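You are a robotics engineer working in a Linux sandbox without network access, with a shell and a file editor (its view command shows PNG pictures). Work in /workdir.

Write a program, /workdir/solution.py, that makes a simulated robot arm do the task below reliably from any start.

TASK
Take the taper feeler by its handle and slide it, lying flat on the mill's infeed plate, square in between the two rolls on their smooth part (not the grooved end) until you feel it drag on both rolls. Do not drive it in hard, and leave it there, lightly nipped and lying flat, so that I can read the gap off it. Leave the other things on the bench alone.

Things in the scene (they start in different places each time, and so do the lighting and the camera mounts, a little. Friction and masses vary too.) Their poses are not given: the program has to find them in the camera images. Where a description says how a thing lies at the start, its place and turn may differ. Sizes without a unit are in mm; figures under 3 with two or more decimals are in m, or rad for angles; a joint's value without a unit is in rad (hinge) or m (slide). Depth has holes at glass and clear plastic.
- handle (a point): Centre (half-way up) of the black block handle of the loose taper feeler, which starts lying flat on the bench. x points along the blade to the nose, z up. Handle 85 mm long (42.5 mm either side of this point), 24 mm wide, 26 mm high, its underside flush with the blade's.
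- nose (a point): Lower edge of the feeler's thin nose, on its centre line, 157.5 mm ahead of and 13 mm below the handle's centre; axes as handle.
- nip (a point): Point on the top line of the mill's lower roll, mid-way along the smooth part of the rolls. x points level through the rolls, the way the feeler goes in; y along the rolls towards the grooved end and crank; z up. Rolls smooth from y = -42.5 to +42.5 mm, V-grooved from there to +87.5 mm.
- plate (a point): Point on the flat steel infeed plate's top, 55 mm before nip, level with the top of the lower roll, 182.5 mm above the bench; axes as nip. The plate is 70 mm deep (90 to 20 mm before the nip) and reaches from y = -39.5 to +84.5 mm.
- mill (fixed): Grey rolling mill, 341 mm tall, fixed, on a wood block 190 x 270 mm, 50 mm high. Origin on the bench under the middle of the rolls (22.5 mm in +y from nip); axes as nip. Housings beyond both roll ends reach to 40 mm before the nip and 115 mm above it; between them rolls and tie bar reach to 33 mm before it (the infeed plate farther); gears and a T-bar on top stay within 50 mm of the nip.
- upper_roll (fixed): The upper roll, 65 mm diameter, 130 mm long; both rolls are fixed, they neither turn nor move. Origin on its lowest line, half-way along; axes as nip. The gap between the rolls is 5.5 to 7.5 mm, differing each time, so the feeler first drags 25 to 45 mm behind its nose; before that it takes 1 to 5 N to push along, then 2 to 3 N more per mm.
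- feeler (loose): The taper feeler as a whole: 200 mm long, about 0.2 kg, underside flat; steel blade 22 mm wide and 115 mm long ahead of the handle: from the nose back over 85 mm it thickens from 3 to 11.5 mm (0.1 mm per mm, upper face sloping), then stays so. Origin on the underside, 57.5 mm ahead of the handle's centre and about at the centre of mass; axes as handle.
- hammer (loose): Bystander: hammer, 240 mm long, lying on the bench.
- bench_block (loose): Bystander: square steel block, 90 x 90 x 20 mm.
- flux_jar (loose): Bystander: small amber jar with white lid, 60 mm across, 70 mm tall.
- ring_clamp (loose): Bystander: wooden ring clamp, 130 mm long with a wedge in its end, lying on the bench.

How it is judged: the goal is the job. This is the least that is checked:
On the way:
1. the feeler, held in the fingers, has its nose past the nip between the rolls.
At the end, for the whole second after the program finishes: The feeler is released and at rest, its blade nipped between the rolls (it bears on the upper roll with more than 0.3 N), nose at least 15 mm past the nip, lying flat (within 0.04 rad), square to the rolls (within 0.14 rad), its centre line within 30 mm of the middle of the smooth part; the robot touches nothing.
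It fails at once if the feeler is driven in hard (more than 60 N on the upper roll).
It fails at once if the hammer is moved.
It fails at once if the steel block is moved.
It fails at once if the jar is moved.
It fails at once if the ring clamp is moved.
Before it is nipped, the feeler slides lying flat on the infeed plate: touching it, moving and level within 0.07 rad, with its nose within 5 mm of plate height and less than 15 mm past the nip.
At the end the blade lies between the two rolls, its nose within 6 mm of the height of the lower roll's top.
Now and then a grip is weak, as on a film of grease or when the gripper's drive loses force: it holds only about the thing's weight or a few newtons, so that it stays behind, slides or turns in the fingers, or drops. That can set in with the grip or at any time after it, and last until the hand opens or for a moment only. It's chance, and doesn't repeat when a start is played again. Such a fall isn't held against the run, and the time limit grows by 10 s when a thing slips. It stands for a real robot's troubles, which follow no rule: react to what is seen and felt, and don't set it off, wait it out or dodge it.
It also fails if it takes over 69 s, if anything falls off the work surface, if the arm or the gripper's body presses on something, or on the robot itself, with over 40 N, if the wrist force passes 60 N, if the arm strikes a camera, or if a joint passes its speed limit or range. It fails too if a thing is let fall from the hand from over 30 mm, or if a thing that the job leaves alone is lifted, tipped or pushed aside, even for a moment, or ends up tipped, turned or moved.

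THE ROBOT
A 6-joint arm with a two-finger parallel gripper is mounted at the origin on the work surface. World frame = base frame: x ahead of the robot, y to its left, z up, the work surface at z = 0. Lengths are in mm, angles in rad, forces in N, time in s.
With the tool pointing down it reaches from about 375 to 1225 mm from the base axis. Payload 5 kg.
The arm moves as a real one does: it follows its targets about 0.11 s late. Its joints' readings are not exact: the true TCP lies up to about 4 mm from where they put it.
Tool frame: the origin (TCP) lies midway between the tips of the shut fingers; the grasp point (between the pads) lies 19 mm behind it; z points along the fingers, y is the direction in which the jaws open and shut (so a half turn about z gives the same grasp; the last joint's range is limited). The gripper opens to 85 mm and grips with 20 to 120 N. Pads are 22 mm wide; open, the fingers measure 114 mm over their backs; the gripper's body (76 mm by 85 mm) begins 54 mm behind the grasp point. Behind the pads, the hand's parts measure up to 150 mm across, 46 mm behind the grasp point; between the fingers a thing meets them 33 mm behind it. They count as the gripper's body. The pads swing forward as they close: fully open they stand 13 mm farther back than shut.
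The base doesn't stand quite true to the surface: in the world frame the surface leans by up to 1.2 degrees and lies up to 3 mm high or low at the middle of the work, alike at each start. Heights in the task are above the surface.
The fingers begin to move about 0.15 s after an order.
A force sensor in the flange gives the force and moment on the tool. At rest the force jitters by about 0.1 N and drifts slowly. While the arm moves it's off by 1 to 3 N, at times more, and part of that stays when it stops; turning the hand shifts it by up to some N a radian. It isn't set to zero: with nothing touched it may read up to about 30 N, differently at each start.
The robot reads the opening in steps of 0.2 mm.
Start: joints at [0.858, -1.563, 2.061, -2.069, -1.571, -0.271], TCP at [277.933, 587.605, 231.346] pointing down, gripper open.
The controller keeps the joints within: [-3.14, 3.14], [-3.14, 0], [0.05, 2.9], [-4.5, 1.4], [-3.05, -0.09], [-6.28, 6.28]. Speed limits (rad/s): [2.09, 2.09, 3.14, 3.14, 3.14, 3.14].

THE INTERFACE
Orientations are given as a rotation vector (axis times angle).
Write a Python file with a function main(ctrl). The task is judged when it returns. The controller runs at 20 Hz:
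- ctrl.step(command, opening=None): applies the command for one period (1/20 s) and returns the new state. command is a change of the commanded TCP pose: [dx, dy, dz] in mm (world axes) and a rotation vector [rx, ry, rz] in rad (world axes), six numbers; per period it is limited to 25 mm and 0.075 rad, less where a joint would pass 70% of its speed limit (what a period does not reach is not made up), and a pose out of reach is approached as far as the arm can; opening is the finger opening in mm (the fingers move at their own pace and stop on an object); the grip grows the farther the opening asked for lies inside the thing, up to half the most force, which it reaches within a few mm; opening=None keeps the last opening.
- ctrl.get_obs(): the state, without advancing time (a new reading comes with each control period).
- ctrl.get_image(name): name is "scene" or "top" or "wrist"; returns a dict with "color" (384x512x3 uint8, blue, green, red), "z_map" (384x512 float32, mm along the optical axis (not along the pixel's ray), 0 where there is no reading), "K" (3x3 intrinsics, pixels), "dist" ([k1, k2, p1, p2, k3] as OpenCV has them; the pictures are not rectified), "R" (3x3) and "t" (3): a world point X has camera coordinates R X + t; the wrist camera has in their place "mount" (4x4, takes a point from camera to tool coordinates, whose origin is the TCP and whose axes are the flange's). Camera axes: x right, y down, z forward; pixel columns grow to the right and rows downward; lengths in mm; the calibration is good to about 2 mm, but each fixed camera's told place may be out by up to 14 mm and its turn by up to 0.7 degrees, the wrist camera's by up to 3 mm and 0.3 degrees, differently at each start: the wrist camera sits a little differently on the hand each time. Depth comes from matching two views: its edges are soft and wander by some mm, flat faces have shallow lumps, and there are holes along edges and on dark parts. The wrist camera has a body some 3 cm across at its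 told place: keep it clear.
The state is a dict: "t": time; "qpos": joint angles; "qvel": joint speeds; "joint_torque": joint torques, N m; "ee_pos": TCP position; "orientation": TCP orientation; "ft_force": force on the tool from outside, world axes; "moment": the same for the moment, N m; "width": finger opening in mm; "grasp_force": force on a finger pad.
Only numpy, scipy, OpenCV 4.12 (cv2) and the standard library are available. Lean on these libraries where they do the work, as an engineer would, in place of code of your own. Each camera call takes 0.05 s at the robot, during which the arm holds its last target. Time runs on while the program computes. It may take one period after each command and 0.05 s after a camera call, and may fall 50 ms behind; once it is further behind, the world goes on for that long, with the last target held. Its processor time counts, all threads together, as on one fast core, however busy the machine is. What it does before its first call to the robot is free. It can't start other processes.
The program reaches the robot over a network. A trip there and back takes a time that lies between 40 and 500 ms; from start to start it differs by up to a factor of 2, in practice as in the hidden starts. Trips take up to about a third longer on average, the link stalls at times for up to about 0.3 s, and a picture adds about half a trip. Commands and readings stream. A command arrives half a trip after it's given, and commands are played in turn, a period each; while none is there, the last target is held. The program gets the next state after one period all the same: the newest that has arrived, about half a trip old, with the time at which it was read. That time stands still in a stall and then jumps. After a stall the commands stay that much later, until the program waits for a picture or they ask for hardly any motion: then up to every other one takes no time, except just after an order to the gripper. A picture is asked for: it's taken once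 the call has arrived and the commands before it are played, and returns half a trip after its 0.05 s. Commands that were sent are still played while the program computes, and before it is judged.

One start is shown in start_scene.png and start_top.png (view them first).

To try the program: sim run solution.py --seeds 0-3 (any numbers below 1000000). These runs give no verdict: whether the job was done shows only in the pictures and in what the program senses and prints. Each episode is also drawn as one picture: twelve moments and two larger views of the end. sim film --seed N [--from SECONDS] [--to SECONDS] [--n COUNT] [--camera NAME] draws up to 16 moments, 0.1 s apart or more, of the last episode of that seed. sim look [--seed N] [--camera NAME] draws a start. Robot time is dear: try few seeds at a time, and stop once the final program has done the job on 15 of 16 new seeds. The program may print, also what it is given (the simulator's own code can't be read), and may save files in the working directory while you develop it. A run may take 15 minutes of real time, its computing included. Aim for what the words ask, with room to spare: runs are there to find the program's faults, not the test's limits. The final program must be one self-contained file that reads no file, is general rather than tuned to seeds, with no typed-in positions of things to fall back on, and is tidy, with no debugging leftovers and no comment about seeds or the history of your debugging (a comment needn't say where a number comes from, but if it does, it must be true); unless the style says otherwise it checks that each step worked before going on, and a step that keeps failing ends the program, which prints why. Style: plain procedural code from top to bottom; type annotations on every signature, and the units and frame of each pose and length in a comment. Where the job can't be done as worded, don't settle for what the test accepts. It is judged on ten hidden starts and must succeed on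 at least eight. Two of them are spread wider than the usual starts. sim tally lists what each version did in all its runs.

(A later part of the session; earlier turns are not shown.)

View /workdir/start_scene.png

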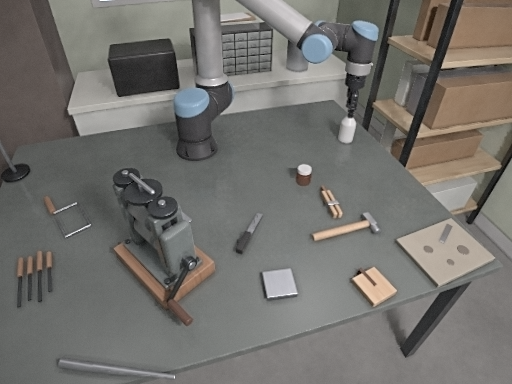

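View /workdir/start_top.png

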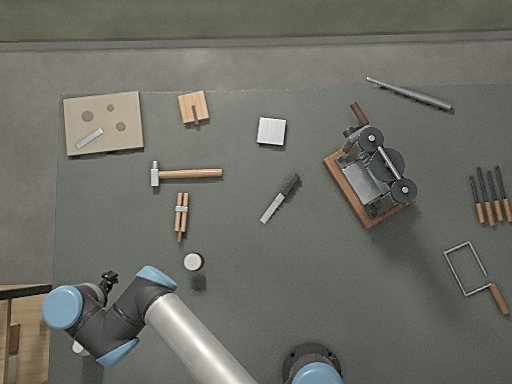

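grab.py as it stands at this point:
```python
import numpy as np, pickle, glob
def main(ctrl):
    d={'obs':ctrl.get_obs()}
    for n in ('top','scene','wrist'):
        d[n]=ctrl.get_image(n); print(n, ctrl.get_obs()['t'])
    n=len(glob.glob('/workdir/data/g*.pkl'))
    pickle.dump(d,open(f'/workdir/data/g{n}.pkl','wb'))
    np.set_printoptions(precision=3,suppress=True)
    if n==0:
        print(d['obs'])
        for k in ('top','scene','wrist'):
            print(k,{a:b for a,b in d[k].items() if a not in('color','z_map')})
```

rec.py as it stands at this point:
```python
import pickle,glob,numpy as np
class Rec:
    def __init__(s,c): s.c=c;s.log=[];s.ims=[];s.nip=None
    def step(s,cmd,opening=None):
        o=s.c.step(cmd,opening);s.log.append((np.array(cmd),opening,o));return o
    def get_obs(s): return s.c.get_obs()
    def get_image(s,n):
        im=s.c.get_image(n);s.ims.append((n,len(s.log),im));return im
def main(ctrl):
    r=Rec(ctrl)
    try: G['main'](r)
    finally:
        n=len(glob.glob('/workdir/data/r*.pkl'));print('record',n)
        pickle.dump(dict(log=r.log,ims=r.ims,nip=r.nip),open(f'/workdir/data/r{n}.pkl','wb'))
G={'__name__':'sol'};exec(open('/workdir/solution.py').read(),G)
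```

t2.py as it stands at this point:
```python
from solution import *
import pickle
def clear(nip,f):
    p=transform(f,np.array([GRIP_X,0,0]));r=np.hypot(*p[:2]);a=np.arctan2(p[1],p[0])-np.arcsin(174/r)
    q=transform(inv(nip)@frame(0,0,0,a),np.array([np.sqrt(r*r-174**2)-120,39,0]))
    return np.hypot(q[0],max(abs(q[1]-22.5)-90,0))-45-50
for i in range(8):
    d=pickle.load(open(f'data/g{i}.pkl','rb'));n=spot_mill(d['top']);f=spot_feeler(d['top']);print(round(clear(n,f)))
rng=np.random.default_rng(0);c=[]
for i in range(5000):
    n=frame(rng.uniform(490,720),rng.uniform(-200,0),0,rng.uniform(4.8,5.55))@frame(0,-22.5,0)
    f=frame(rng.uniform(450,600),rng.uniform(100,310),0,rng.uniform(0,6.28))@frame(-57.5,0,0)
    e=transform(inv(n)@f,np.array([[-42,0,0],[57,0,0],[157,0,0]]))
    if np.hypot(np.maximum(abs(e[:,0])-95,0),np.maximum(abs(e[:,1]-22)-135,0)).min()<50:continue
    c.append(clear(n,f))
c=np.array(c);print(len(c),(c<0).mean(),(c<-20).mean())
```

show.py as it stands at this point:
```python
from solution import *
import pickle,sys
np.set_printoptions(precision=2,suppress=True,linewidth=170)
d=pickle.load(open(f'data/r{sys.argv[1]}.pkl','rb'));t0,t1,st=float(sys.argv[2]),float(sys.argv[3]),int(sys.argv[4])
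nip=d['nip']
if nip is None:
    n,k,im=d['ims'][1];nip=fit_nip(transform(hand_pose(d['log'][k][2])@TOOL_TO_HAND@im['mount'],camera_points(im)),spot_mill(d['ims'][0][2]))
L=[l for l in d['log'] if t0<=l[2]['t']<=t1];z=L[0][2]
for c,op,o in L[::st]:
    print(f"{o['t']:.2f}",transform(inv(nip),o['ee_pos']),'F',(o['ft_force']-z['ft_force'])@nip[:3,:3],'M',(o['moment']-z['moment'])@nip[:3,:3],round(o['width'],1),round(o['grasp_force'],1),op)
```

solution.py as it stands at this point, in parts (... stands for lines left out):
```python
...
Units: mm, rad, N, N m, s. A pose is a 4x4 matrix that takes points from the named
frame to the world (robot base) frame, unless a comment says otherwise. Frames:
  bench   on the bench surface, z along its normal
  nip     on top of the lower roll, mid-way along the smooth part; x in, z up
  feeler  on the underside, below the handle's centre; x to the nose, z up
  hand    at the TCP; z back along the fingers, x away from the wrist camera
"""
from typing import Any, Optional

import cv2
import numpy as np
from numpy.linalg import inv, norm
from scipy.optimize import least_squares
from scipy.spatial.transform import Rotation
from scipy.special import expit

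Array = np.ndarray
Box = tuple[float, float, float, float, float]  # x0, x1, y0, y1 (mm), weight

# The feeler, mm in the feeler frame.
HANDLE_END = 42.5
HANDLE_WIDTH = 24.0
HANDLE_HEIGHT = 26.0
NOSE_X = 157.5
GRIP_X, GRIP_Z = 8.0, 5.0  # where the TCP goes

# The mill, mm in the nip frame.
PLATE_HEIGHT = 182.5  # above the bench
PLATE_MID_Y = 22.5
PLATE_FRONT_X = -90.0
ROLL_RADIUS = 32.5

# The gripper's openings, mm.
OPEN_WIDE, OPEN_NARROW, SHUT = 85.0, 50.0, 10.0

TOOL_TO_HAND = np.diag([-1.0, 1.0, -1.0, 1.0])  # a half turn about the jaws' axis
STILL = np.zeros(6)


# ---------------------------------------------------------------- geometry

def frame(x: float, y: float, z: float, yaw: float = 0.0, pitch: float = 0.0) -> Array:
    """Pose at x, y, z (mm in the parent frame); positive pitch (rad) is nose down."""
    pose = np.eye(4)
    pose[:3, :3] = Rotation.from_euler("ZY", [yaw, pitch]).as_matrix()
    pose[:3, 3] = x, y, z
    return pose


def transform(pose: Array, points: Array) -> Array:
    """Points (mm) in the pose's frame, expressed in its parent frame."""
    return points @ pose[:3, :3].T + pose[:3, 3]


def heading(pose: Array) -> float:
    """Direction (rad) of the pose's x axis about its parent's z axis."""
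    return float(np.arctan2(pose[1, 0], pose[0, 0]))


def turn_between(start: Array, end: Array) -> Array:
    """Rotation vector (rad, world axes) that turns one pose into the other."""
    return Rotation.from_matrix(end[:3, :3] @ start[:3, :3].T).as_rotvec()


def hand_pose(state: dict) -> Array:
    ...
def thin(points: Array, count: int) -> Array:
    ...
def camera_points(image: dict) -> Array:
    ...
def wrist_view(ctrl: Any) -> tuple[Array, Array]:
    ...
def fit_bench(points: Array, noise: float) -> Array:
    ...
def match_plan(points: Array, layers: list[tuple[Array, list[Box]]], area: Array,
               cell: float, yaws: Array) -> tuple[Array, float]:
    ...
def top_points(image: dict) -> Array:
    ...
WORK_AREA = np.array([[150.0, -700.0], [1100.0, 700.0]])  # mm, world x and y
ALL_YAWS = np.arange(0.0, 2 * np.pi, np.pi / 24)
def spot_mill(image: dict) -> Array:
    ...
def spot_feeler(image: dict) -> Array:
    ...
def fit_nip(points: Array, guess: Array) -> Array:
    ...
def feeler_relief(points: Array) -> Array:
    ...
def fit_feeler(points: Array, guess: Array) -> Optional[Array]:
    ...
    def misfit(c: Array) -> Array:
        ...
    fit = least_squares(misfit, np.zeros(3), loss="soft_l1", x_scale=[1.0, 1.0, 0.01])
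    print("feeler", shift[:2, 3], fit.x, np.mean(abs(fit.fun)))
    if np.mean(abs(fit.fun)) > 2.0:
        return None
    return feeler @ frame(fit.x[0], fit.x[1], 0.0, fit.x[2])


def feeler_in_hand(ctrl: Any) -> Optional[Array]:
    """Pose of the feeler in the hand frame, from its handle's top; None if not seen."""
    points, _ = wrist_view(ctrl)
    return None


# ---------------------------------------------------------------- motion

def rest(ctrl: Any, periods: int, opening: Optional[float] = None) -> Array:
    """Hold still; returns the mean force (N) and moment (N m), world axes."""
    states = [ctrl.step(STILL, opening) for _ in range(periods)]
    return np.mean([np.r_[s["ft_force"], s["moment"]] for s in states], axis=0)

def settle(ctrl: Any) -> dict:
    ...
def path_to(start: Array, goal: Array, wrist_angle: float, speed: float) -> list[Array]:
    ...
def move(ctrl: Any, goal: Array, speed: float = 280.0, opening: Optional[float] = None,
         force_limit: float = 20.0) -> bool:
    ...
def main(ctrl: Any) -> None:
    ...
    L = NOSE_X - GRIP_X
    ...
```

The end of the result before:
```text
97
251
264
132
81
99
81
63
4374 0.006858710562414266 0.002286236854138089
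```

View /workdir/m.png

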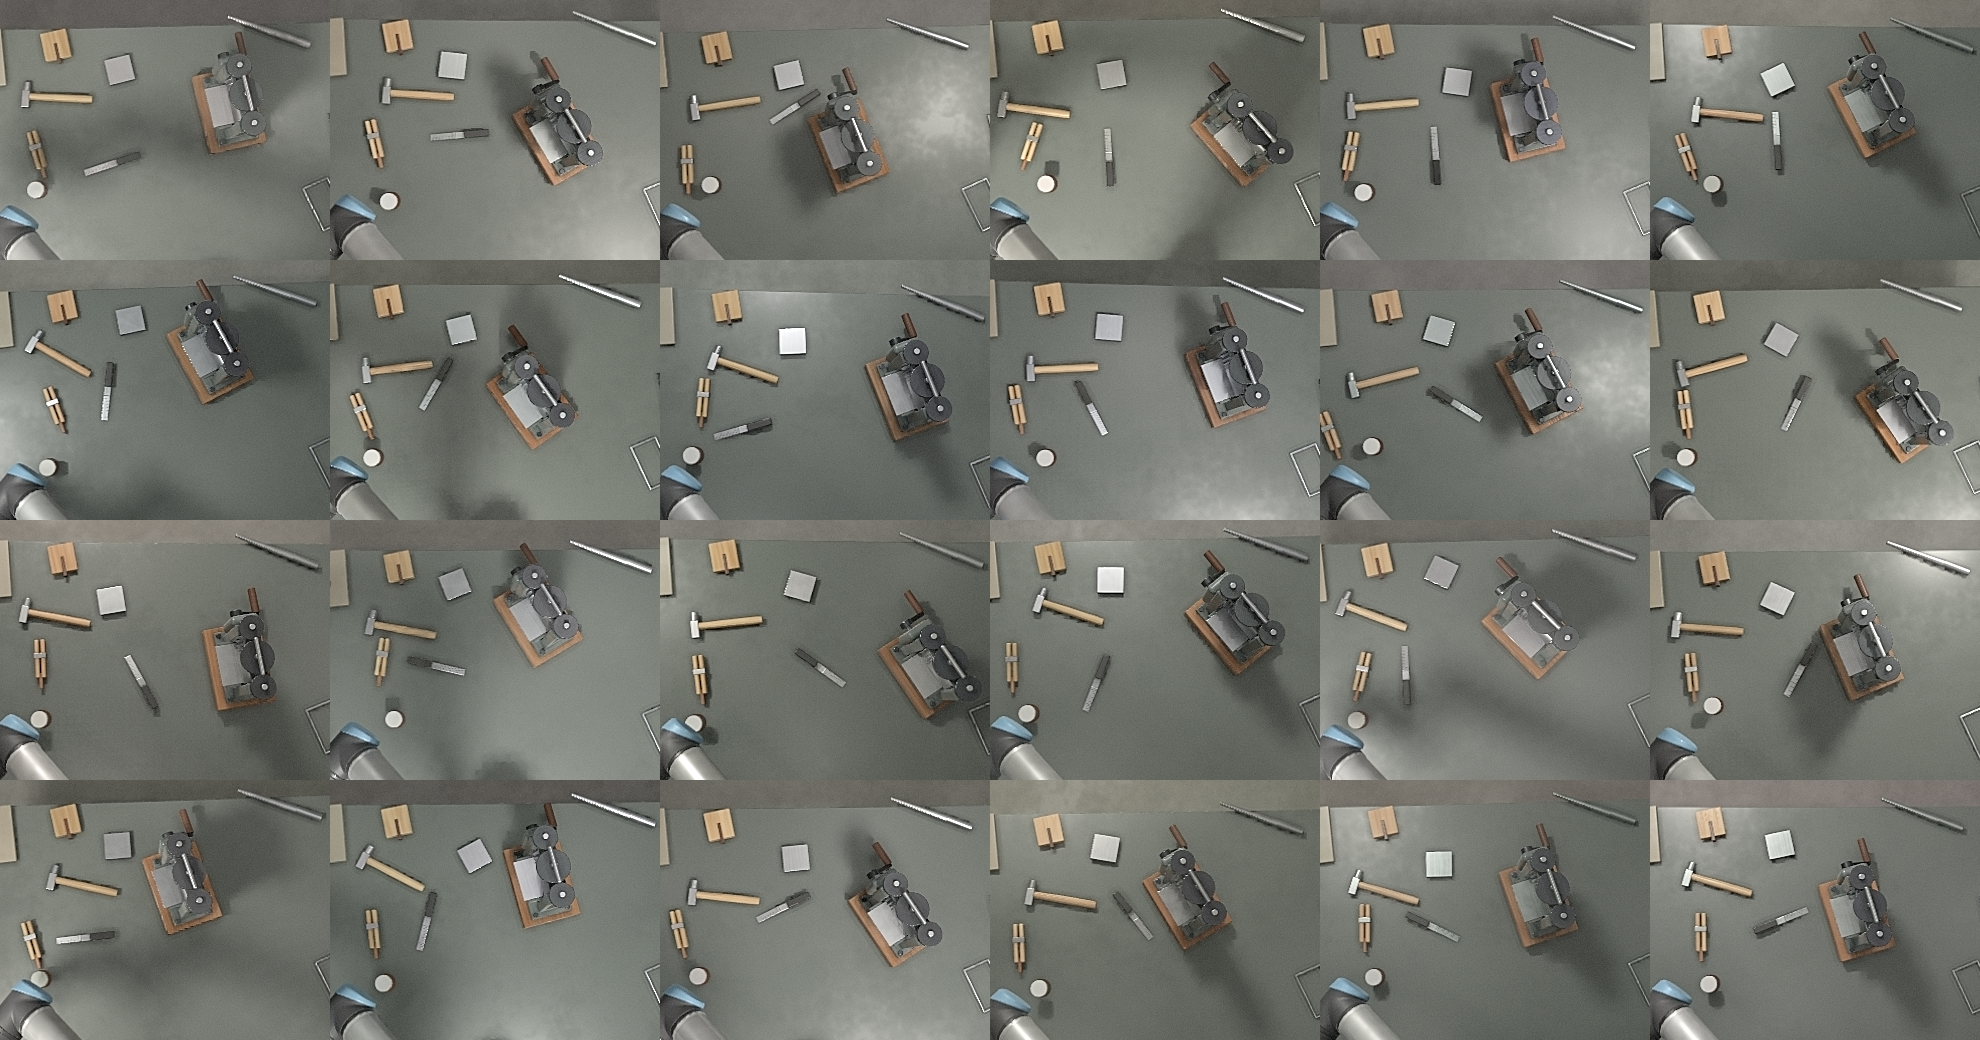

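```bash
cd /workdir; for s in 102 117 121 107; do sim run grab.py --seeds $s >/dev/null; done; cat > t3.py <<'E'
from solution import *
import pickle
np.set_printoptions(precision=2,suppress=True)
exec(open('t2.py').read().split('for i in range(8)')[0])
a=[]
for i in range(8,12):
    d=pickle.load(open(f'data/g{i}.pkl','rb'));n=spot_mill(d['top']);f=spot_feeler(d['top']);r=inv(n)@f
    print(round(clear(n,f)),n[:2,3],heading(n),f[:2,3],heading(f),'rel',r[:2,3],heading(r),'cam',transform(r,np.array([GRIP_X-65,-19,0]))[:2])
    P=transform(inv(n),top_points(d['top']));P=P[(abs(P[:,0])<300)&(abs(P[:,1]-50)<330)]
    v=np.zeros((660,600,3),np.uint8);P=P[np.argsort(P[:,2])]
    C=cv2.applyColorMap(np.clip((P[:,2]+182)/350*255,0,255).astype(np.uint8),cv2.COLORMAP_TURBO)[:,0]
    for p,c in zip(P,C):cv2.circle(v,(int(300+p[0]),int(380-p[1])),2,c.tolist(),-1)
    a.append(np.vstack([v,cv2.resize(d['scene']['color'][130:355,80:380],(600,450))]))
cv2.imwrite('m.png',np.hstack(a[:3]))
E
python3 t3.py
```

View /workdir/m.png

```text
-81 [537.21 -68.61] -1.1780972450961733 [714.  72.] 2.0943951023931953 rel [-62.25 217.14] -3.010692959690218 cam [ -8.22 243.42]
33 [ 553.21 -124.61] -1.1780972450961733 [578.  68.] 2.617993877991494 rel [-168.46   96.61] -2.4870941840919194 cam [-134.81  146.38]
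59 [ 602.51 -119.25] -1.0471975511965985 [614. 108.] -2.48709418409192 rel [-191.06  123.57] -1.4398966328953215 cam [-217.34  177.6 ]
52 [ 524.15 -145.7 ] -0.9162978572970238 [646. 164.] 2.617993877991494 rel [-171.52  285.2 ] -2.7488935718910685 cam [-126.13  324.57]
```

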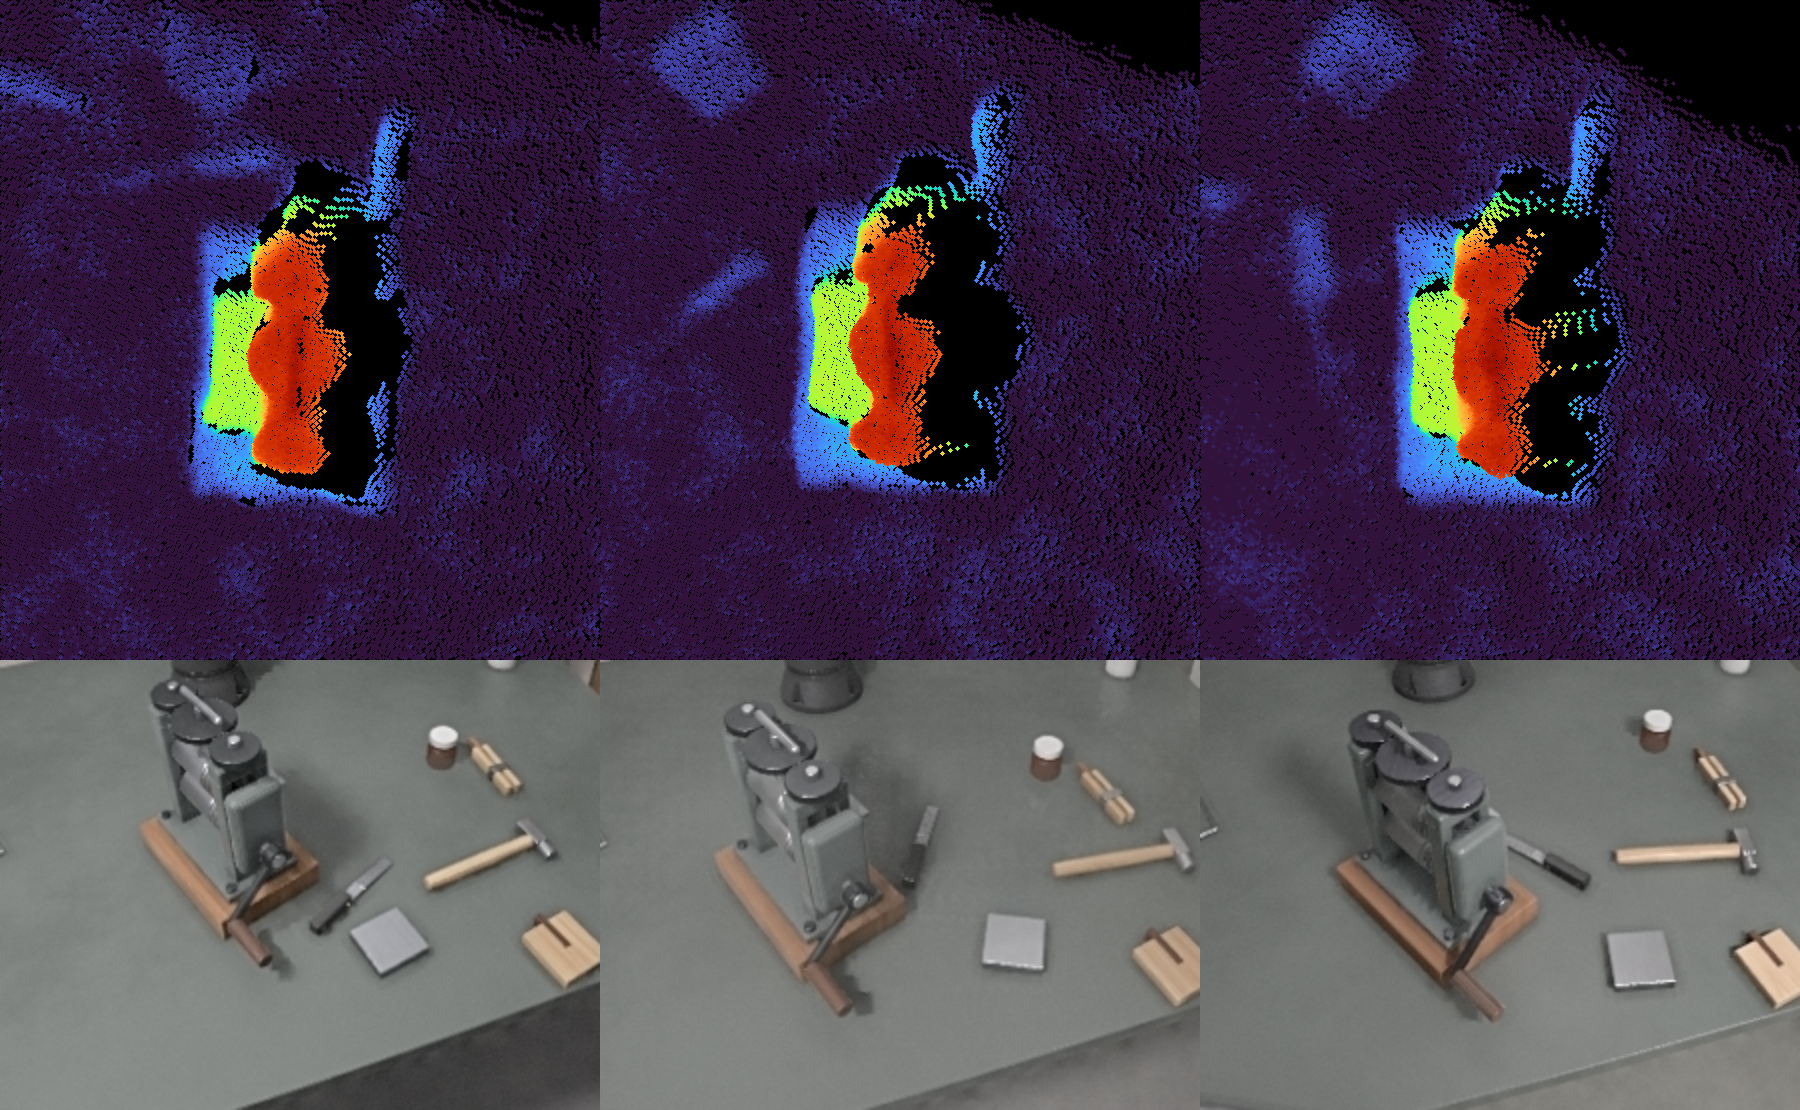

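```bash
cd /workdir; cp solution.py v0.py; python3 - <<'E'
s=open('solution.py').read()
head=s[:s.index('def feeler_in_hand')]
head=head.replace("from scipy.spatial.transform","from scipy.spatial import cKDTree\nfrom scipy.spatial.transform")
head=head.replace("GRIP_X, GRIP_Z = 8.0, 5.0  # where the TCP goes\n","GRIP_X, GRIP_Z = 5.0, 5.0  # where the TCP goes\nPINCH = np.array([0.0, 0.0, 11.0])  # middle of the pads' contact, mm in the hand frame\n")
head=head.replace("""PLATE_FRONT_X = -90.0
ROLL_RADIUS = 32.5
""","""ROLL_RADIUS = 32.5
MILL_BOXES = np.array([  # lowest and highest corner of boxes around its parts
    [[-95, -113, -183], [95, 158, -132]],  # wood block
    [[-90, -40, -183], [0, 85, 0]],  # infeed plate
    [[-50, -105, -183], [50, 150, 159]],  # housings, rolls and gears
    [[-42, 150, -183], [42, 178, 90]],  # gear case
    [[-22, 178, -183], [115, 205, 0]],  # crank arm
    [[65, 205, -183], [115, 285, -85]],  # crank handle
])
STANDOFF_X = -120.0  # a carried feeler stays in front of this
TOUCH_X = -55.0  # the nose is set down on the plate here
ENTERED_X = 15.0  # with its nose here the feeler lies on the plate unaided
DEEPEST_X = 54.0  # the nose goes no farther

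NOSE_DOWN = 0.01  # rad; keeps the blade on the lower roll in spite of small errors
NIP_DRAG = 4.0  # N, over the sliding friction: the blade is lightly nipped
CARRY_HEIGHT = 210.0  # mm above the bench
MARGIN = 15.0  # mm, least room between the arm and the mill
""")
head=head.replace("OPEN_WIDE, OPEN_NARROW, SHUT = 85.0, 50.0, 10.0","OPEN_WIDE, OPEN_NARROW, OPEN_TIGHT, SHUT = 85.0, 50.0, 36.0, 10.0")
head=head.replace('''def turn_between''','''def pitch(pose: Array) -> float:
    """Angle (rad) by which the pose's x axis points down in its parent frame."""
    return float(-np.arcsin(np.clip(pose[2, 0], -1.0, 1.0)))


def turn_between''')
head=head.replace("yaw: float = 0.0, pitch: float = 0.0","yaw: float = 0.0, dip: float = 0.0").replace("positive pitch (rad) is nose down","turned by yaw, then nose down by dip (rad)").replace('(mm in the parent frame); turned','(mm, parent frame), turned').replace("[yaw, pitch]","[yaw, dip]")
body='''def see_held(ctrl: Any, expected: Array) -> Optional[Array]:
    """Pose of the feeler in the hand frame, or None if it is not between the fingers.

    The pads leave it free to slide and turn in their plane only, so the handle's
    side outline is fitted in that plane, near its `expected` pose in the hand frame.
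    """
    points = wrist_view(ctrl)[0]
    points = points[(abs(points[:, 1]) < 6) & (points[:, 2] < 60) & (points[:, 0] < 15)]
    local = transform(inv(expected), points)
    local = thin(local[(local[:, 0] > -85) & (local[:, 2] > 8)], 400)
    if len(local) < 100:
        return None
    half = np.array([HANDLE_END, HANDLE_HEIGHT / 2])

    def placed(c: Array) -> Array:
        return frame(c[0], 0.0, c[1] + half[1], 0.0, c[2]) @ frame(0.0, 0.0, -half[1])

    def misfit(c: Array) -> Array:
        outside = abs(transform(inv(placed(c)), local)[:, ::2] - [0.0, half[1]]) - half
        return norm(np.maximum(outside, 0.0), axis=1) + np.minimum(outside.max(axis=1), 0.0)

    for dip in (0.0, 0.3, 0.6, 0.9, 1.2):
        start = [0.0, -10.0 * dip, dip]
        fit = least_squares(misfit, start, loss="soft_l1", f_scale=0.5, x_scale=[1.0, 1.0, 0.02],
                            max_nfev=30)
        if np.percentile(abs(fit.fun), 80) < 1.2:
            return expected @ placed(fit.x)
    return None


def has_slipped(before: Array, after: Array) -> bool:
    """Whether two poses of the feeler in the hand differ by more than the camera's noise."""
    change = inv(before) @ after
    return bool(norm(change[:3, 3]) > 2.5 or abs(pitch(change)) > 0.025)


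# ---------------------------------------------------------------- planning

def grip_pose(lean: float = 0.0) -> Array:
    """Pose of the hand in the feeler frame, its top leaning by `lean` rad towards the nose."""
    return frame(GRIP_X - 12.0 * np.sin(lean), 0.0, GRIP_Z + 10.0 * abs(np.sin(lean)), 0.0, lean)


def room(hand: Array, nip: Array) -> float:
    """Least distance (mm) from the mill to balls around the hand, wrist and forearm's end."""
    wrist = transform(hand, np.array([0.0, 0.0, 289.0]))
    azimuth = np.arctan2(wrist[1], wrist[0]) - np.arcsin(min(174.0 / norm(wrist[:2]), 1.0))
    out, left, up = frame(0.0, 0.0, 0.0, azimuth)[:3, :3].T
    inward = np.cross(hand[:3, 2], left)
    bend = wrist + 120.0 * inward / norm(inward)
    arm = [wrist, bend, bend - 70 * left, bend - 135 * left, bend - 135 * left - 70 * out + 40 * up]
    tool = [[0, 0, 20], [0, 45, 65], [0, -45, 65], [0, 0, 100], [0, 0, 160], [0, 0, 220], [-65, -19, 142]]
    centres = transform(inv(nip), np.vstack([arm, transform(hand, np.array(tool, float))]))[:, None]
    radii = np.array([60, 55, 55, 55, 50] + [35, 28, 28, 45, 45, 48, 22])
    gaps = norm(centres - np.clip(centres, MILL_BOXES[:, 0], MILL_BOXES[:, 1]), axis=2)
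    return float((gaps.min(axis=1) - radii).min())


def choose_lean(feeler: Array, nip: Array) -> float:
    """The least lean (rad) of the grip that keeps the arm off the mill."""
    for lean in (0.0, 0.2, -0.2, 0.35, -0.35, 0.5, -0.5, 0.65, -0.65):
        if room(feeler @ grip_pose(lean), nip) > MARGIN:
            return lean
    raise RuntimeError("the arm cannot reach the handle without touching the mill")


def choose_opening(points: Array, feeler: Array) -> float:
    """An opening (mm) at which the fingers come down beside the handle on bare bench."""
    x, y, z = transform(inv(feeler), points).T
    in_the_way = (abs(x - GRIP_X) < 20) & (abs(y) > 18) & (z > 6) & (z < 80)
    for opening in (OPEN_NARROW, OPEN_TIGHT):
        if np.count_nonzero(in_the_way & (abs(y) < opening / 2 + 18)) < 20:
            return opening
    raise RuntimeError("there is no room for the fingers beside the handle")


def free_place(image: dict, feeler: Array, nip: Array, lean: float) -> Array:
    """The nearest world pose on bare bench where the feeler can also be gripped upright."""
    points = top_points(image)
    x, y, _ = transform(inv(feeler), points).T
    others = (abs(x - 57.5) > 110) | (abs(y) > 25)
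    bench = cKDTree(points[abs(points[:, 2]) < 14, :2])
    things = cKDTree(points[others & (points[:, 2] > 14), :2])
    shifts = np.mgrid[-400:401:20, -400:401:20].reshape(2, -1).T
    spine = np.array([[along, 0.0, 0.0] for along in np.linspace(-HANDLE_END, NOSE_X, 6)])
    for shift in shifts[np.argsort(norm(shifts, axis=1))]:
        place = feeler @ frame(*shift, 0.0)
        line = transform(place, spine)[:, :2]
        if (norm(place[:2, 3]) > 420.0 and bench.query(line)[0].max() < 10.0
                and things.query(line, k=[12])[0].min() > 75.0
                and min(room(place @ grip_pose(a), nip) for a in (0.0, lean)) > 3 * MARGIN):
            return place
    raise RuntimeError("there is no free place on the bench to take a new grip")


def in_mill(nip: Array, nose_x: float, height: float) -> Array:
    """World pose of the feeler, square to the rolls, with its nose at x and z (mm, nip frame)."""
    return nip @ frame(nose_x, 0.0, height, 0.0, NOSE_DOWN) @ frame(-NOSE_X, 0.0, 0.0)


def nose_depth(ctrl: Any, nip: Array, held: Array) -> float:
    """How far (mm) the nose is past the nip, given the feeler's pose in the hand."""
    return float((inv(nip) @ hand_pose(ctrl.get_obs()) @ held @ frame(NOSE_X, 0.0, 0.0))[0, 3])


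'''
motion=s[s.index('# ---------------------------------------------------------------- motion'):s.index('def main')]
tail='''def must_move(ctrl: Any, goal: Array, speed: float = 280.0, opening: Optional[float] = None) -> None:
    """Move the hand to a world pose over a way that has to be free."""
    if not move(ctrl, goal, speed, opening):
        raise RuntimeError("the arm met something on its way or cannot reach")


def travel(ctrl: Any, goal: Array, nip: Array, opening: Optional[float] = None) -> None:
    """Move the hand to a world pose at carrying height, round the front of the mill."""
    for end in (hand_pose(ctrl.get_obs()), goal):
        x, y, _ = (inv(nip) @ end)[:3, 3]
        back = x - (STANDOFF_X - NOSE_X)
        if back > 40.0 and abs(y - PLATE_MID_Y) > 150.0:
            must_move(ctrl, frame(*(-back * nip[:3, 0])) @ end, opening=opening)
    must_move(ctrl, goal, opening=opening)


def creep(ctrl: Any, direction: Array, distance: float, lead: float,
          felt: Callable[[dict], bool]) -> bool:
    """Go up to `distance` mm along a world direction; True if `felt` stopped the move.

    The command runs at most `lead` mm ahead of the last reading, which bounds the
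    overshoot however late the readings are.
    """
    state = ctrl.get_obs()
    start, sent, stopped = state["ee_pos"], 0.0, False
    deadline = state["t"] + 2.0 + distance / lead
    while sent < distance - 1e-6 and not stopped and state["t"] < deadline:
        ahead = sent - (state["ee_pos"] - start) @ direction
        step = max(min(lead / 5, lead - ahead, distance - sent), 0.0)
        state = ctrl.step(np.r_[step * direction, 0.0, 0.0, 0.0])
        sent += step
        stopped = felt(state)
    return felt(settle(ctrl)) or stopped


def set_fingers(ctrl: Any, opening: float) -> dict:
    """Order an opening (mm) and wait until the fingers have stopped; returns the state."""
    states = [ctrl.step(STILL, opening)]
    while states[-1]["t"] < states[0]["t"] + 1.5:
        states.append(ctrl.step(STILL))
        earlier = [s["width"] for s in states if s["t"] < states[-1]["t"] - 0.12]
        moved = abs(states[-1]["width"] - states[0]["width"]) > 1.0
        if moved and earlier and abs(states[-1]["width"] - earlier[-1]) < 0.3:
            break
    return states[-1]


# ---------------------------------------------------------------- steps of the job

def locate_nip(ctrl: Any, guess: Array) -> Array:
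    """Look into the mill with the wrist camera; returns the nip's world pose."""
    must_move(ctrl, guess @ frame(-140.0, 0.0, 100.0, 0.0, -0.6))
    points, hand = wrist_view(ctrl)
    return fit_nip(transform(hand, points), guess)


def locate_feeler(ctrl: Any, guess: Array, nip: Array) -> tuple[Optional[Array], Array]:
    """Look down on the feeler; returns its world pose, if found, and the world points seen."""
    view = guess @ grip_pose(choose_lean(guess, nip)) @ frame(5.0, 0.0, CARRY_HEIGHT)
    must_move(ctrl, view, opening=OPEN_WIDE)
    points, hand = wrist_view(ctrl)
    points = transform(hand, points)
    return fit_feeler(points, guess), points


def close_on_handle(ctrl: Any, expected: Array) -> Optional[Array]:
    """Grip; returns the feeler's pose in the hand, or None if the grip is not sound."""
    state = set_fingers(ctrl, SHUT)
    if abs(state["width"] - HANDLE_WIDTH) > 3.5 or state["grasp_force"] < 20.0:
        return None
    return see_held(ctrl, expected)


def still_held(ctrl: Any, held: Array) -> bool:
    """Whether the feeler still has the given pose in the hand."""
    seen = see_held(ctrl, held)
    return seen is not None and not has_slipped(held, seen)


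def pick_up(ctrl: Any, feeler: Array, lean: float, opening: float) -> Optional[Array]:
    """Take the feeler to carrying height; returns its pose in the hand, None if it slipped."""
    grip = feeler @ grip_pose(lean)
    must_move(ctrl, grip @ frame(0.0, 0.0, 40.0), opening=opening)
    must_move(ctrl, grip, 60.0)
    held = close_on_handle(ctrl, inv(grip_pose(lean)))
    if held is None:
        return None
    must_move(ctrl, grip @ frame(0.0, 0.0, 22.0), 60.0)
    if not still_held(ctrl, held):
        return None
    must_move(ctrl, grip @ frame(0.0, 0.0, CARRY_HEIGHT))
    return held


def put_down(ctrl: Any, place: Array, lean: float) -> None:
    """Lay the feeler flat at a world pose below the hand, however it hangs, and let go."""
    grip = grip_pose(lean)
    held = see_held(ctrl, inv(grip))
    if held is None:
        held = inv(grip)
    pinch = transform(inv(held), PINCH)  # mm, feeler frame
    height = (inv(place) @ hand_pose(ctrl.get_obs()))[2, 3]
    hang = min(pitch(grip @ held), np.arcsin(min(height / (NOSE_X - pinch[0]), 1.0)))
    # The nose lands first, and the hand swings down about it.
    for dip in [*np.arange(hang, 0.15, -0.35), 0.0]:
        swung = frame(NOSE_X, 0.0, 6.0, 0.0, dip) @ frame(-NOSE_X, 0.0, 0.0)
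        shift = transform(swung, pinch) - transform(grip, PINCH)
        if not move(ctrl, place @ frame(*shift) @ grip, 160.0):
            break
    up, free = place[:3, 2], rest(ctrl, 3)[:3]
    creep(ctrl, -up, 8.0, 2.0, lambda s: (s["ft_force"] - free) @ up > 6.0)
    set_fingers(ctrl, OPEN_TIGHT)


def lay_on_plate(ctrl: Any, nip: Array, held: Array) -> bool:
    """Lower the blade on to the plate until it is felt or turns in the fingers."""
    if not move(ctrl, in_mill(nip, TOUCH_X, 4.0) @ inv(held), 90.0, force_limit=8.0):
        return False
    free = rest(ctrl, 4)[3:]
    touched = creep(ctrl, -nip[:3, 2], 9.0, 0.9, lambda s: (free - s["moment"]) @ nip[:3, 1] > 0.08)
    return touched or not still_held(ctrl, held)


def slide_between_rolls(ctrl: Any, nip: Array, held: Array) -> Optional[Array]:
    """Slide the nose along the plate past the nip; returns the feeler's last firm pose in the hand."""
    firm, forward = held, nip[:3, 0]
    for _ in range(4):
        seen = see_held(ctrl, held)
        if seen is None or abs(pitch(inv(firm) @ seen)) > 0.25:
            return None
        depth = nose_depth(ctrl, nip, seen)
        if depth > ENTERED_X - 3.0:
            return firm
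        if has_slipped(held, seen):
            held = seen
            if not move(ctrl, in_mill(nip, depth, 0.0) @ inv(held), 15.0, force_limit=8.0):
                return None
        free = rest(ctrl, 2)[:3]
        creep(ctrl, forward, ENTERED_X - depth, 5.0, lambda s: norm(s["ft_force"] - free) > 6.0)
    return None


def take_new_grip(ctrl: Any, nip: Array, held: Array) -> Optional[Array]:
    """Let go of the feeler on the plate and grip it afresh; returns its pose in the hand."""
    for _ in range(3):
        set_fingers(ctrl, OPEN_NARROW)
        lying = see_held(ctrl, held)
        if lying is None:
            return None
        feeler = in_mill(nip, nose_depth(ctrl, nip, lying), 0.0)
        must_move(ctrl, feeler @ grip_pose(), 40.0)
        held = inv(grip_pose())
        seen = close_on_handle(ctrl, held)
        if seen is not None:
            return seen
    raise RuntimeError("the fingers do not get a firm grip on the handle")


def nip_and_release(ctrl: Any, nip: Array, held: Array) -> bool:
    """Push until the blade drags on both rolls and let go; False if it fell from the plate."""
    forward = in_mill(nip, 0.0, 0.0)[:3, 0]
    sliding = rest(ctrl, 4)[:3]

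    def drag(force: Array) -> float:
        return float((sliding - force) @ forward)

    for _ in range(14):
        felt = drag(rest(ctrl, 4)[:3])
        seen = see_held(ctrl, held)
        if seen is None:
            return False
        depth = nose_depth(ctrl, nip, seen)
        if felt > NIP_DRAG:
            set_fingers(ctrl, OPEN_NARROW)
            left = see_held(ctrl, seen)
            if left is None:
                return False
            lying = inv(nip) @ hand_pose(ctrl.get_obs()) @ left
            if nose_depth(ctrl, nip, left) > depth - 2.0 and abs(pitch(lying)) < 0.03:
                print(f"Nipped {depth:.0f} mm behind the nose with {felt:.1f} N of drag, "
                      f"{abs(pitch(lying)):.3f} rad off flat.")
                return True
        if felt > NIP_DRAG or has_slipped(held, seen):
            print("The feeler has moved in the fingers: taking a new grip on the plate.")
            held = take_new_grip(ctrl, nip, seen)
            if held is None:
                return False
        elif depth > DEEPEST_X - 1.0:
            raise RuntimeError("the feeler is in as far as it may go and does not drag")
        else:
            stop = max(NIP_DRAG / 2, felt) + 0.5
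            stroke = 0.8 if felt > NIP_DRAG / 2 else min(16.0, DEEPEST_X - depth)
            creep(ctrl, forward, stroke, 1.4, lambda s: drag(s["ft_force"]) > stop + 0.5)
    raise RuntimeError("the feeler does not stay nipped")


def insert(ctrl: Any, nip: Array, held: Array) -> bool:
    """Take the lifted feeler into the mill and leave it; False if it slipped too much."""
    travel(ctrl, in_mill(nip, STANDOFF_X, 20.0) @ inv(held), nip)
    if not still_held(ctrl, held):
        return False
    done = (lay_on_plate(ctrl, nip, held) and slide_between_rolls(ctrl, nip, held) is not None
            and nip_and_release(ctrl, nip, held))
    if done:
        must_move(ctrl, hand_pose(ctrl.get_obs()) @ frame(-40.0, 0.0, 60.0), 120.0)
    else:
        hand = hand_pose(ctrl.get_obs())
        back = (inv(nip) @ hand)[0, 3] - (STANDOFF_X - NOSE_X)
        must_move(ctrl, frame(*(2.0 * nip[:3, 2] - back * nip[:3, 0])) @ hand, 80.0)
    return done


def holds_something(ctrl: Any) -> bool:
    """Whether the fingers are kept from shutting."""
    return ctrl.get_obs()["width"] > SHUT + 5.0


def do_job(ctrl: Any) -> None:
    """Find the mill and the feeler, and keep at it until the feeler is nipped."""
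    parked = hand_pose(ctrl.get_obs())  # leaves the top camera's view free
    top = ctrl.get_image("top")
    rough_nip = spot_mill(top)
    nip = locate_nip(ctrl, rough_nip)
    top_error = frame(*(nip - rough_nip)[:2, 3], 0.0)
    guess = top_error @ spot_feeler(top)

    for _ in range(6):
        if guess is None:
            must_move(ctrl, parked, opening=OPEN_WIDE)
            top = ctrl.get_image("top")
            guess = top_error @ spot_feeler(top)
        feeler, points = locate_feeler(ctrl, guess, nip)
        if feeler is None:
            print("No feeler lies flat below the hand: looking again.")
            guess = None
            continue

        lean = choose_lean(feeler, nip)
        held = pick_up(ctrl, feeler, lean, choose_opening(points, feeler))
        if held is None:
            print("The grip did not hold: gripping again.")
        elif lean != 0.0:
            print("The handle is close to the mill: moving the feeler to a free place.")
            feeler = top_error @ free_place(top, inv(top_error) @ feeler, inv(top_error) @ nip, lean)
            must_move(ctrl, feeler @ frame(0.0, 0.0, CARRY_HEIGHT) @ grip_pose(lean))
        elif insert(ctrl, nip, held):
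            return
        elif holds_something(ctrl):
            print("The feeler has slipped: laying it back on the bench.")
            travel(ctrl, feeler @ frame(0.0, 0.0, CARRY_HEIGHT) @ grip_pose(lean), nip)

        if holds_something(ctrl):
            put_down(ctrl, feeler, lean)
            guess = feeler
        elif held is None:
            guess = feeler
        else:
            print("The feeler has dropped: looking for it.")
            guess = None
        set_fingers(ctrl, OPEN_TIGHT)
        if guess is not None:
            must_move(ctrl, hand_pose(ctrl.get_obs()) @ frame(0.0, 0.0, 70.0))
    raise RuntimeError("the feeler could not be found, held and brought to the rolls")


def main(ctrl: Any) -> None:
    """Do the job, or print why it was given up."""
    try:
        do_job(ctrl)
    except RuntimeError as reason:
        print(f"Stopped: {reason}.")
'''
head=head.replace("Any, Optional","Any, Callable, Optional")
open('solution.py','w').write(head+body+motion+tail)
E
cat > t4.py <<'E'
import solution as S
from solution import *
import pickle,sys,time
np.set_printoptions(precision=3,suppress=True)
d=pickle.load(open(f'data/r{sys.argv[1]}.pkl','rb'))
class C:
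    def get_image(s,n):return im
    def step(s,c):return d['log'][min(k,len(d['log'])-1)][2]
for n,k,im in d['ims'][3:]:
    if n!='wrist':continue
    t=time.process_time();h=see_held(C(),inv(grip_pose()));o=C().step(0)
    print(round(o['t'],1),round(o['width'],1),round(o['grasp_force']),None if h is None else (h[[0,2],3],round(pitch(h),4)),round(time.process_time()-t,2))
E
python3 t4.py 0; python3 - <<'E'
from solution import *
import pickle
for i in range(12):
    d=pickle.load(open(f'data/g{i}.pkl','rb'));n=spot_mill(d['top']);f=spot_feeler(d['top'])
    l=choose_lean(f,n);print(i,[round(room(f@grip_pose(a),n)) for a in (0,.2,.35,.5,.65)],l,f[:2,3], free_place(d['top'],f,n,l)[:2,3] if l else '')
print((TOOL_TO_HAND@d['wrist']['mount'])[:3,3])
E
```

```text
9.5 22.9 60 (array([-8.162, -4.645]), 0.0) 0.3
10.7 22.9 59 (array([-8.102, -4.637]), 0.0008) 0.34
13.9 22.9 59 (array([-7.977, -4.584]), 0.001) 0.33
19.1 22.9 59 (array([-7.917, -4.69 ]), -0.0049) 0.34
24.9 22.9 59 (array([-8.085, -4.631]), -0.0026) 0.36
32.9 22.9 59 (array([-7.784, -4.585]), -0.0078) 0.34
34.2 50.0 0 (array([-8.688, -5.693]), -0.0081) 0.37
36.5 50.0 0 (array([-8.629, -5.638]), -0.0098) 0.3
0 [86, 92, 101, 114, 127] 0.0 [634. 252.] 
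1 [226, 197, 167, 133, 100] 0.0 [478. 236.] 
2 [238, 212, 191, 169, 145] 0.0 [498. 332.] 
3 [116, 107, 95, 84, 73] 0.0 [430. 164.] 
4 [34, 59, 78, 86, 87] 0.0 [550.  84.] 
5 [82, 117, 137, 142, 146] 0.0 [518. 212.] 
6 [59, 79, 76, 73, 70] 0.0 [634. 144.] 
7 [36, 38, 40, 41, 42] 0.0 [430. 188.] 
Traceback (most recent call last):
  File "<stdin>", line 5, in <module>
  File "/workdir/solution.py", line 330, in choose_lean
    raise RuntimeError("the arm cannot reach the handle without touching the mill")
RuntimeError: the arm cannot reach the handle without touching the mill
```

```bash
cd /workdir; python3 - <<'E'
import solution as S,inspect,pickle
from solution import *
np.set_printoptions(precision=0,suppress=True,linewidth=150)
exec(inspect.getsource(room).replace("return float((gaps.min(axis=1) - radii).min())","return gaps.min(axis=1)-radii,gaps.argmin(axis=1)"))
for i in range(8,12):
    d=pickle.load(open(f'data/g{i}.pkl','rb'));n=spot_mill(d['top']);f=spot_feeler(d['top'])
    for a in (0,.2,.35,.5,.65,.8):print(i,a,*room(f@grip_pose(a),n))
print((TOOL_TO_HAND@d['wrist']['mount'])[:3,3])
E
```

```text
8 0 [ -9.  23. -37. -55. -50.  11.  -9.  48.   1.   1.  -2.  17.] [3 2 2 2 2 3 3 4 3 3 3 4]
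8 0.2 [ 28.  70.   8. -50. -14.  12.  -4.  54.  11.  19.  26.  15.] [3 2 2 2 2 3 0 4 3 3 3 4]
8 0.35 [ 62.  86.  38. -19.  14.  12.  -6.  60.  20.  37.  52.  23.] [3 1 1 2 2 3 0 4 3 3 3 4]
8 0.5 [ 97. 104.  44.   1.  39.  13.  -9.  65.  27.  55.  79.  39.] [2 1 1 1 2 3 0 4 0 3 3 4]
8 0.65 [129. 125.  59.  -0.  45.  13. -12.  70.  25.  72. 103.  55.] [2 1 1 1 1 3 0 4 0 0 2 3]
8 0.8 [146. 149.  82.  19.  47.  14. -16.  72.  24.  71. 120.  69.] [1 1 1 1 1 3 0 0 0 0 1 3]
9 0 [ 62. 130.  74.  20.  68.  42.  26.  79.  38.  38.  45.  54.] [2 1 2 2 2 0 0 0 1 1 1 1]
9 0.2 [106. 150. 102.  56. 111.  44.  34.  87.  51.  61.  74.  57.] [1 1 1 2 2 0 0 0 1 1 1 1]
9 0.35 [125. 168. 118.  82. 140.  45.  39.  93.  61.  78.  95.  66.] [1 1 1 2 2 0 0 0 1 1 1 1]
9 0.5 [144. 187. 137. 104. 165.  45.  44.  98.  71.  94. 115.  78.] [1 1 1 1 2 0 0 0 1 1 1 1]
9 0.65 [163. 209. 158. 123. 185.  46.  48. 103.  80. 108. 134.  94.] [1 1 1 1 2 0 0 0 1 1 1 1]
9 0.8 [182. 228. 168. 120. 191.  47.  53. 107.  86. 122. 153. 110.] [1 0 0 0 0 0 0 0 0 1 1 1]
10 0 [ 80. 150. 101.  48.  95.  60.  26. 113.  61.  61.  66. 136.] [2 1 2 2 2 0 0 0 1 1 1 0]
10 0.2 [ 73. 139.  97.  53. 116.  60.  25. 112.  54.  52.  55. 120.] [2 1 1 2 2 0 0 0 1 1 1 1]
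10 0.35 [ 68. 129.  99.  67. 138.  60.  24. 111.  52.  49.  49. 108.] [2 1 1 2 2 0 0 0 1 1 1 1]
10 0.5 [ 56. 126. 109.  89. 163.  60.  22. 110.  50.  46.  42.  99.] [1 1 1 2 2 0 0 0 1 1 1 1]
10 0.65 [ 38. 128. 120. 113. 188.  60.  20. 108.  48.  44.  36.  94.] [1 1 2 2 2 0 0 0 1 1 1 1]
10 0.8 [ 29. 136. 127. 137. 210.  60.  18. 107.  47.  42.  33.  91.] [1 1 0 2 2 0 0 0 1 1 1 1]
11 0 [112. 149.  90.  39.  87. 114.  79. 167. 114. 126. 123. 136.] [3 2 2 2 2 0 0 0 0 3 3 4]
11 0.2 [144. 183. 122.  75. 127. 115.  82. 168. 118. 142. 146. 146.] [3 1 1 1 2 0 0 0 0 3 3 4]
11 0.35 [172. 199. 136.  84. 143. 115.  85. 170. 121. 153. 167. 156.] [3 1 1 1 1 0 0 0 0 0 3 4]
11 0.5 [202. 218. 154.  99. 150. 115.  88. 172. 124. 158. 188. 168.] [2 1 1 1 1 0 0 0 0 0 3 3]
11 0.65 [222. 239. 175. 118. 160. 115.  90. 173. 127. 162. 204. 179.] [1 1 1 1 1 0 0 0 0 0 0 3]
11 0.8 [238. 260. 195. 137. 173. 115.  93. 175. 130. 166. 209. 189.] [1 1 1 1 1 0 0 0 0 0 0 0]
[-65. -19. 142.]
```

```bash
cd /workdir; python3 - <<'E'
s=open('solution.py').read()
s=s.replace("GRIP_X - 12.0 * np.sin(lean)","GRIP_X + 12.0 * np.sin(lean)")
s=s.replace("""    tool = [[0, 0, 20], [0, 45, 65], [0, -45, 65], [0, 0, 100], [0, 0, 160], [0, 0, 220], [-65, -19, 142]]
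""","""    tool = [[0, 28, 25], [0, -28, 25], [0, 48, 80], [0, -48, 80],  # fingers, mm in the hand frame
            [0, 0, 110], [0, 0, 160], [0, 0, 220], [-65, -19, 142]]  # body, flange, camera
""").replace("[35, 28, 28, 45, 45, 48, 22]","[16, 16, 22, 22, 45, 45, 48, 22]")
s=s.replace("(0.0, 0.2, -0.2, 0.35, -0.35, 0.5, -0.5, 0.65, -0.65)","(0.0, 0.2, -0.2, 0.4, -0.4, 0.6, -0.6, 0.8)")
s=s.replace("MARGIN = 15.0","MARGIN = 10.0").replace("3 * MARGIN","4 * MARGIN")
s=s.replace("must_move(ctrl, grip @ frame(0.0, 0.0, 22.0), 60.0)","must_move(ctrl, frame(0.0, 0.0, 22.0) @ grip, 60.0)")
s=s.replace("""            stop = max(NIP_DRAG / 2, felt) + 0.5
            stroke = 0.8 if felt > NIP_DRAG / 2 else min(16.0, DEEPEST_X - depth)
            creep(ctrl, forward, stroke, 1.4, lambda s: drag(s["ft_force"]) > stop + 0.5)
""","""        elif felt > NIP_DRAG / 2:
            creep(ctrl, forward, 0.9, 1.4, lambda s: drag(s["ft_force"]) > NIP_DRAG + 2.0)
        else:
            creep(ctrl, forward, min(16.0, DEEPEST_X - depth), 1.4, lambda s: drag(s["ft_force"]) > 2.5)
""").replace("        else:\n        elif","        elif")
s=s.replace('''    """Slide the nose along the plate past the nip; returns the feeler's last firm pose in the hand."""''','''    """Slide the nose along the plate and past the nip; False if the feeler is lost or askew."""''')
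s=s.replace("held: Array) -> Optional[Array]:\n    \"\"\"Slide","held: Array) -> bool:\n    \"\"\"Slide")
a=s.index("def slide_between_rolls");b=s.index("def take_new_grip")
s=s[:a]+s[a:b].replace("return None","return False").replace("return firm","return True")+s[b:]
s=s.replace("slide_between_rolls(ctrl, nip, held) is not None","slide_between_rolls(ctrl, nip, held)")
open('solution.py','w').write(s)
E
python3 - <<'E'
from solution import *
import pickle
for i in range(12):
    d=pickle.load(open(f'data/g{i}.pkl','rb'));n=spot_mill(d['top']);f=spot_feeler(d['top'])
    l=choose_lean(f,n);print(i,[round(room(f@grip_pose(a),n)) for a in (0,.2,.4,.6,.8)],l,f[:2,3], free_place(d['top'],f,n,l)[:2,3] if l else '')
    H=n@frame(-140,0,100,0,-.6);r=[]
    for G in (f@grip_pose(l)@frame(5,0,210),f@grip_pose(l)):
      m=999
      for c in path_to(H,G,-2,280):
        H=H.copy();H[:3,3]+=c[:3];H[:3,:3]=Rotation.from_rotvec(c[3:]).as_matrix()@H[:3,:3];m=min(m,room(H,n))
      r.append(round(m))
    print('   path',r)
E
sim run rec.py --seeds 2-4
```

```text
0 [86, 93, 108, 130, 128] 0.0 [634. 252.] 
   path [88, 86]
1 [226, 194, 148, 101, 65] 0.0 [478. 236.] 
   path [89, 226]
2 [238, 209, 179, 146, 110] 0.0 [498. 332.] 
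   path [89, 238]
3 [121, 106, 89, 74, 63] 0.0 [430. 164.] 
   path [88, 121]
4 [34, 63, 94, 110, 116] 0.0 [550.  84.] 
   path [78, 34]
5 [82, 120, 155, 162, 166] 0.0 [518. 212.] 
   path [88, 82]
6 [59, 82, 76, 68, 61] 0.0 [634. 144.] 
   path [88, 59]
7 [45, 49, 52, 53, 56] 0.0 [430. 188.] 
   path [81, 45]
8 [-55, -46, -2, 7, 11] 0.8 [714.  72.] [624.         227.88457268]
   path [88, 10]
9 [20, 46, 56, 61, 65] 0.0 [578.  68.] 
   path [64, 20]
10 [37, 33, 26, 24, 21] 0.0 [614. 108.] 
   path [70, 37]
11 [39, 78, 95, 107, 114] 0.0 [646. 164.] 
   path [77, 39]
seed 2: ran (33.42 s, 0.49 s of it while the program computed)
  peaks (forces smoothed over 0.04 s; joint_speed as a share of its limit): {'wrist_N': 8.5, 'joint_speed': 0.36}
  printed:
    nip 0.8620955348014832 [2.11388145e+00 1.92316952e-02 3.85039454e+01] -0.2442520002904871 0.21753822893583674 0.47334047229995946
    feeler [13.  5.] [-0.77067676  0.95943505 -0.02050431] 1.161352064570749
    Nipped 30 mm behind the nose with 7.9 N of drag, 0.001 rad off flat.
    record 1
seed 3: ran (33.82 s, 0.52 s of it while the program computed)
  peaks (forces smoothed over 0.04 s; joint_speed as a share of its limit): {'wrist_N': 8.94, 'joint_speed': 0.48}
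  printed:
    nip 0.8541025519371033 [ 1.2124551  -0.04114821 38.53558421] -0.7841433485701685 -0.045554572941668425 0.4392296430486802
    feeler [-2. -7.] [-0.23089295 -0.89752419  0.00791736] 1.005455529831934
    Nipped 36 mm behind the nose with 7.0 N of drag, 0.003 rad off flat.
    record 2
seed 4: ran (36.57 s, 0.38 s of it while the program computed)
  peaks (forces smoothed over 0.04 s; joint_speed as a share of its limit): {'wrist_N': 8.19, 'joint_speed': 0.48}
  printed:
    nip 0.8538240194320679 [-3.04026189e-01 -9.69103195e-03  3.93783066e+01] -3.983883859679054 -0.01685958080946648 0.4454981273855836
    feeler [1. 2.] [-0.98120349 -1.65888001  0.02307678] 1.0198742916863925
    Nipped 40 mm behind the nose with 7.6 N of drag, 0.004 rad off flat.
    record 3
seed 2 drawn, picture: /workdir/pics/film_18_2.png
seed 3 drawn, picture: /workdir/pics/film_18_3.png
seed 4 drawn, picture: /workdir/pics/film_18_4.png
3 run
```

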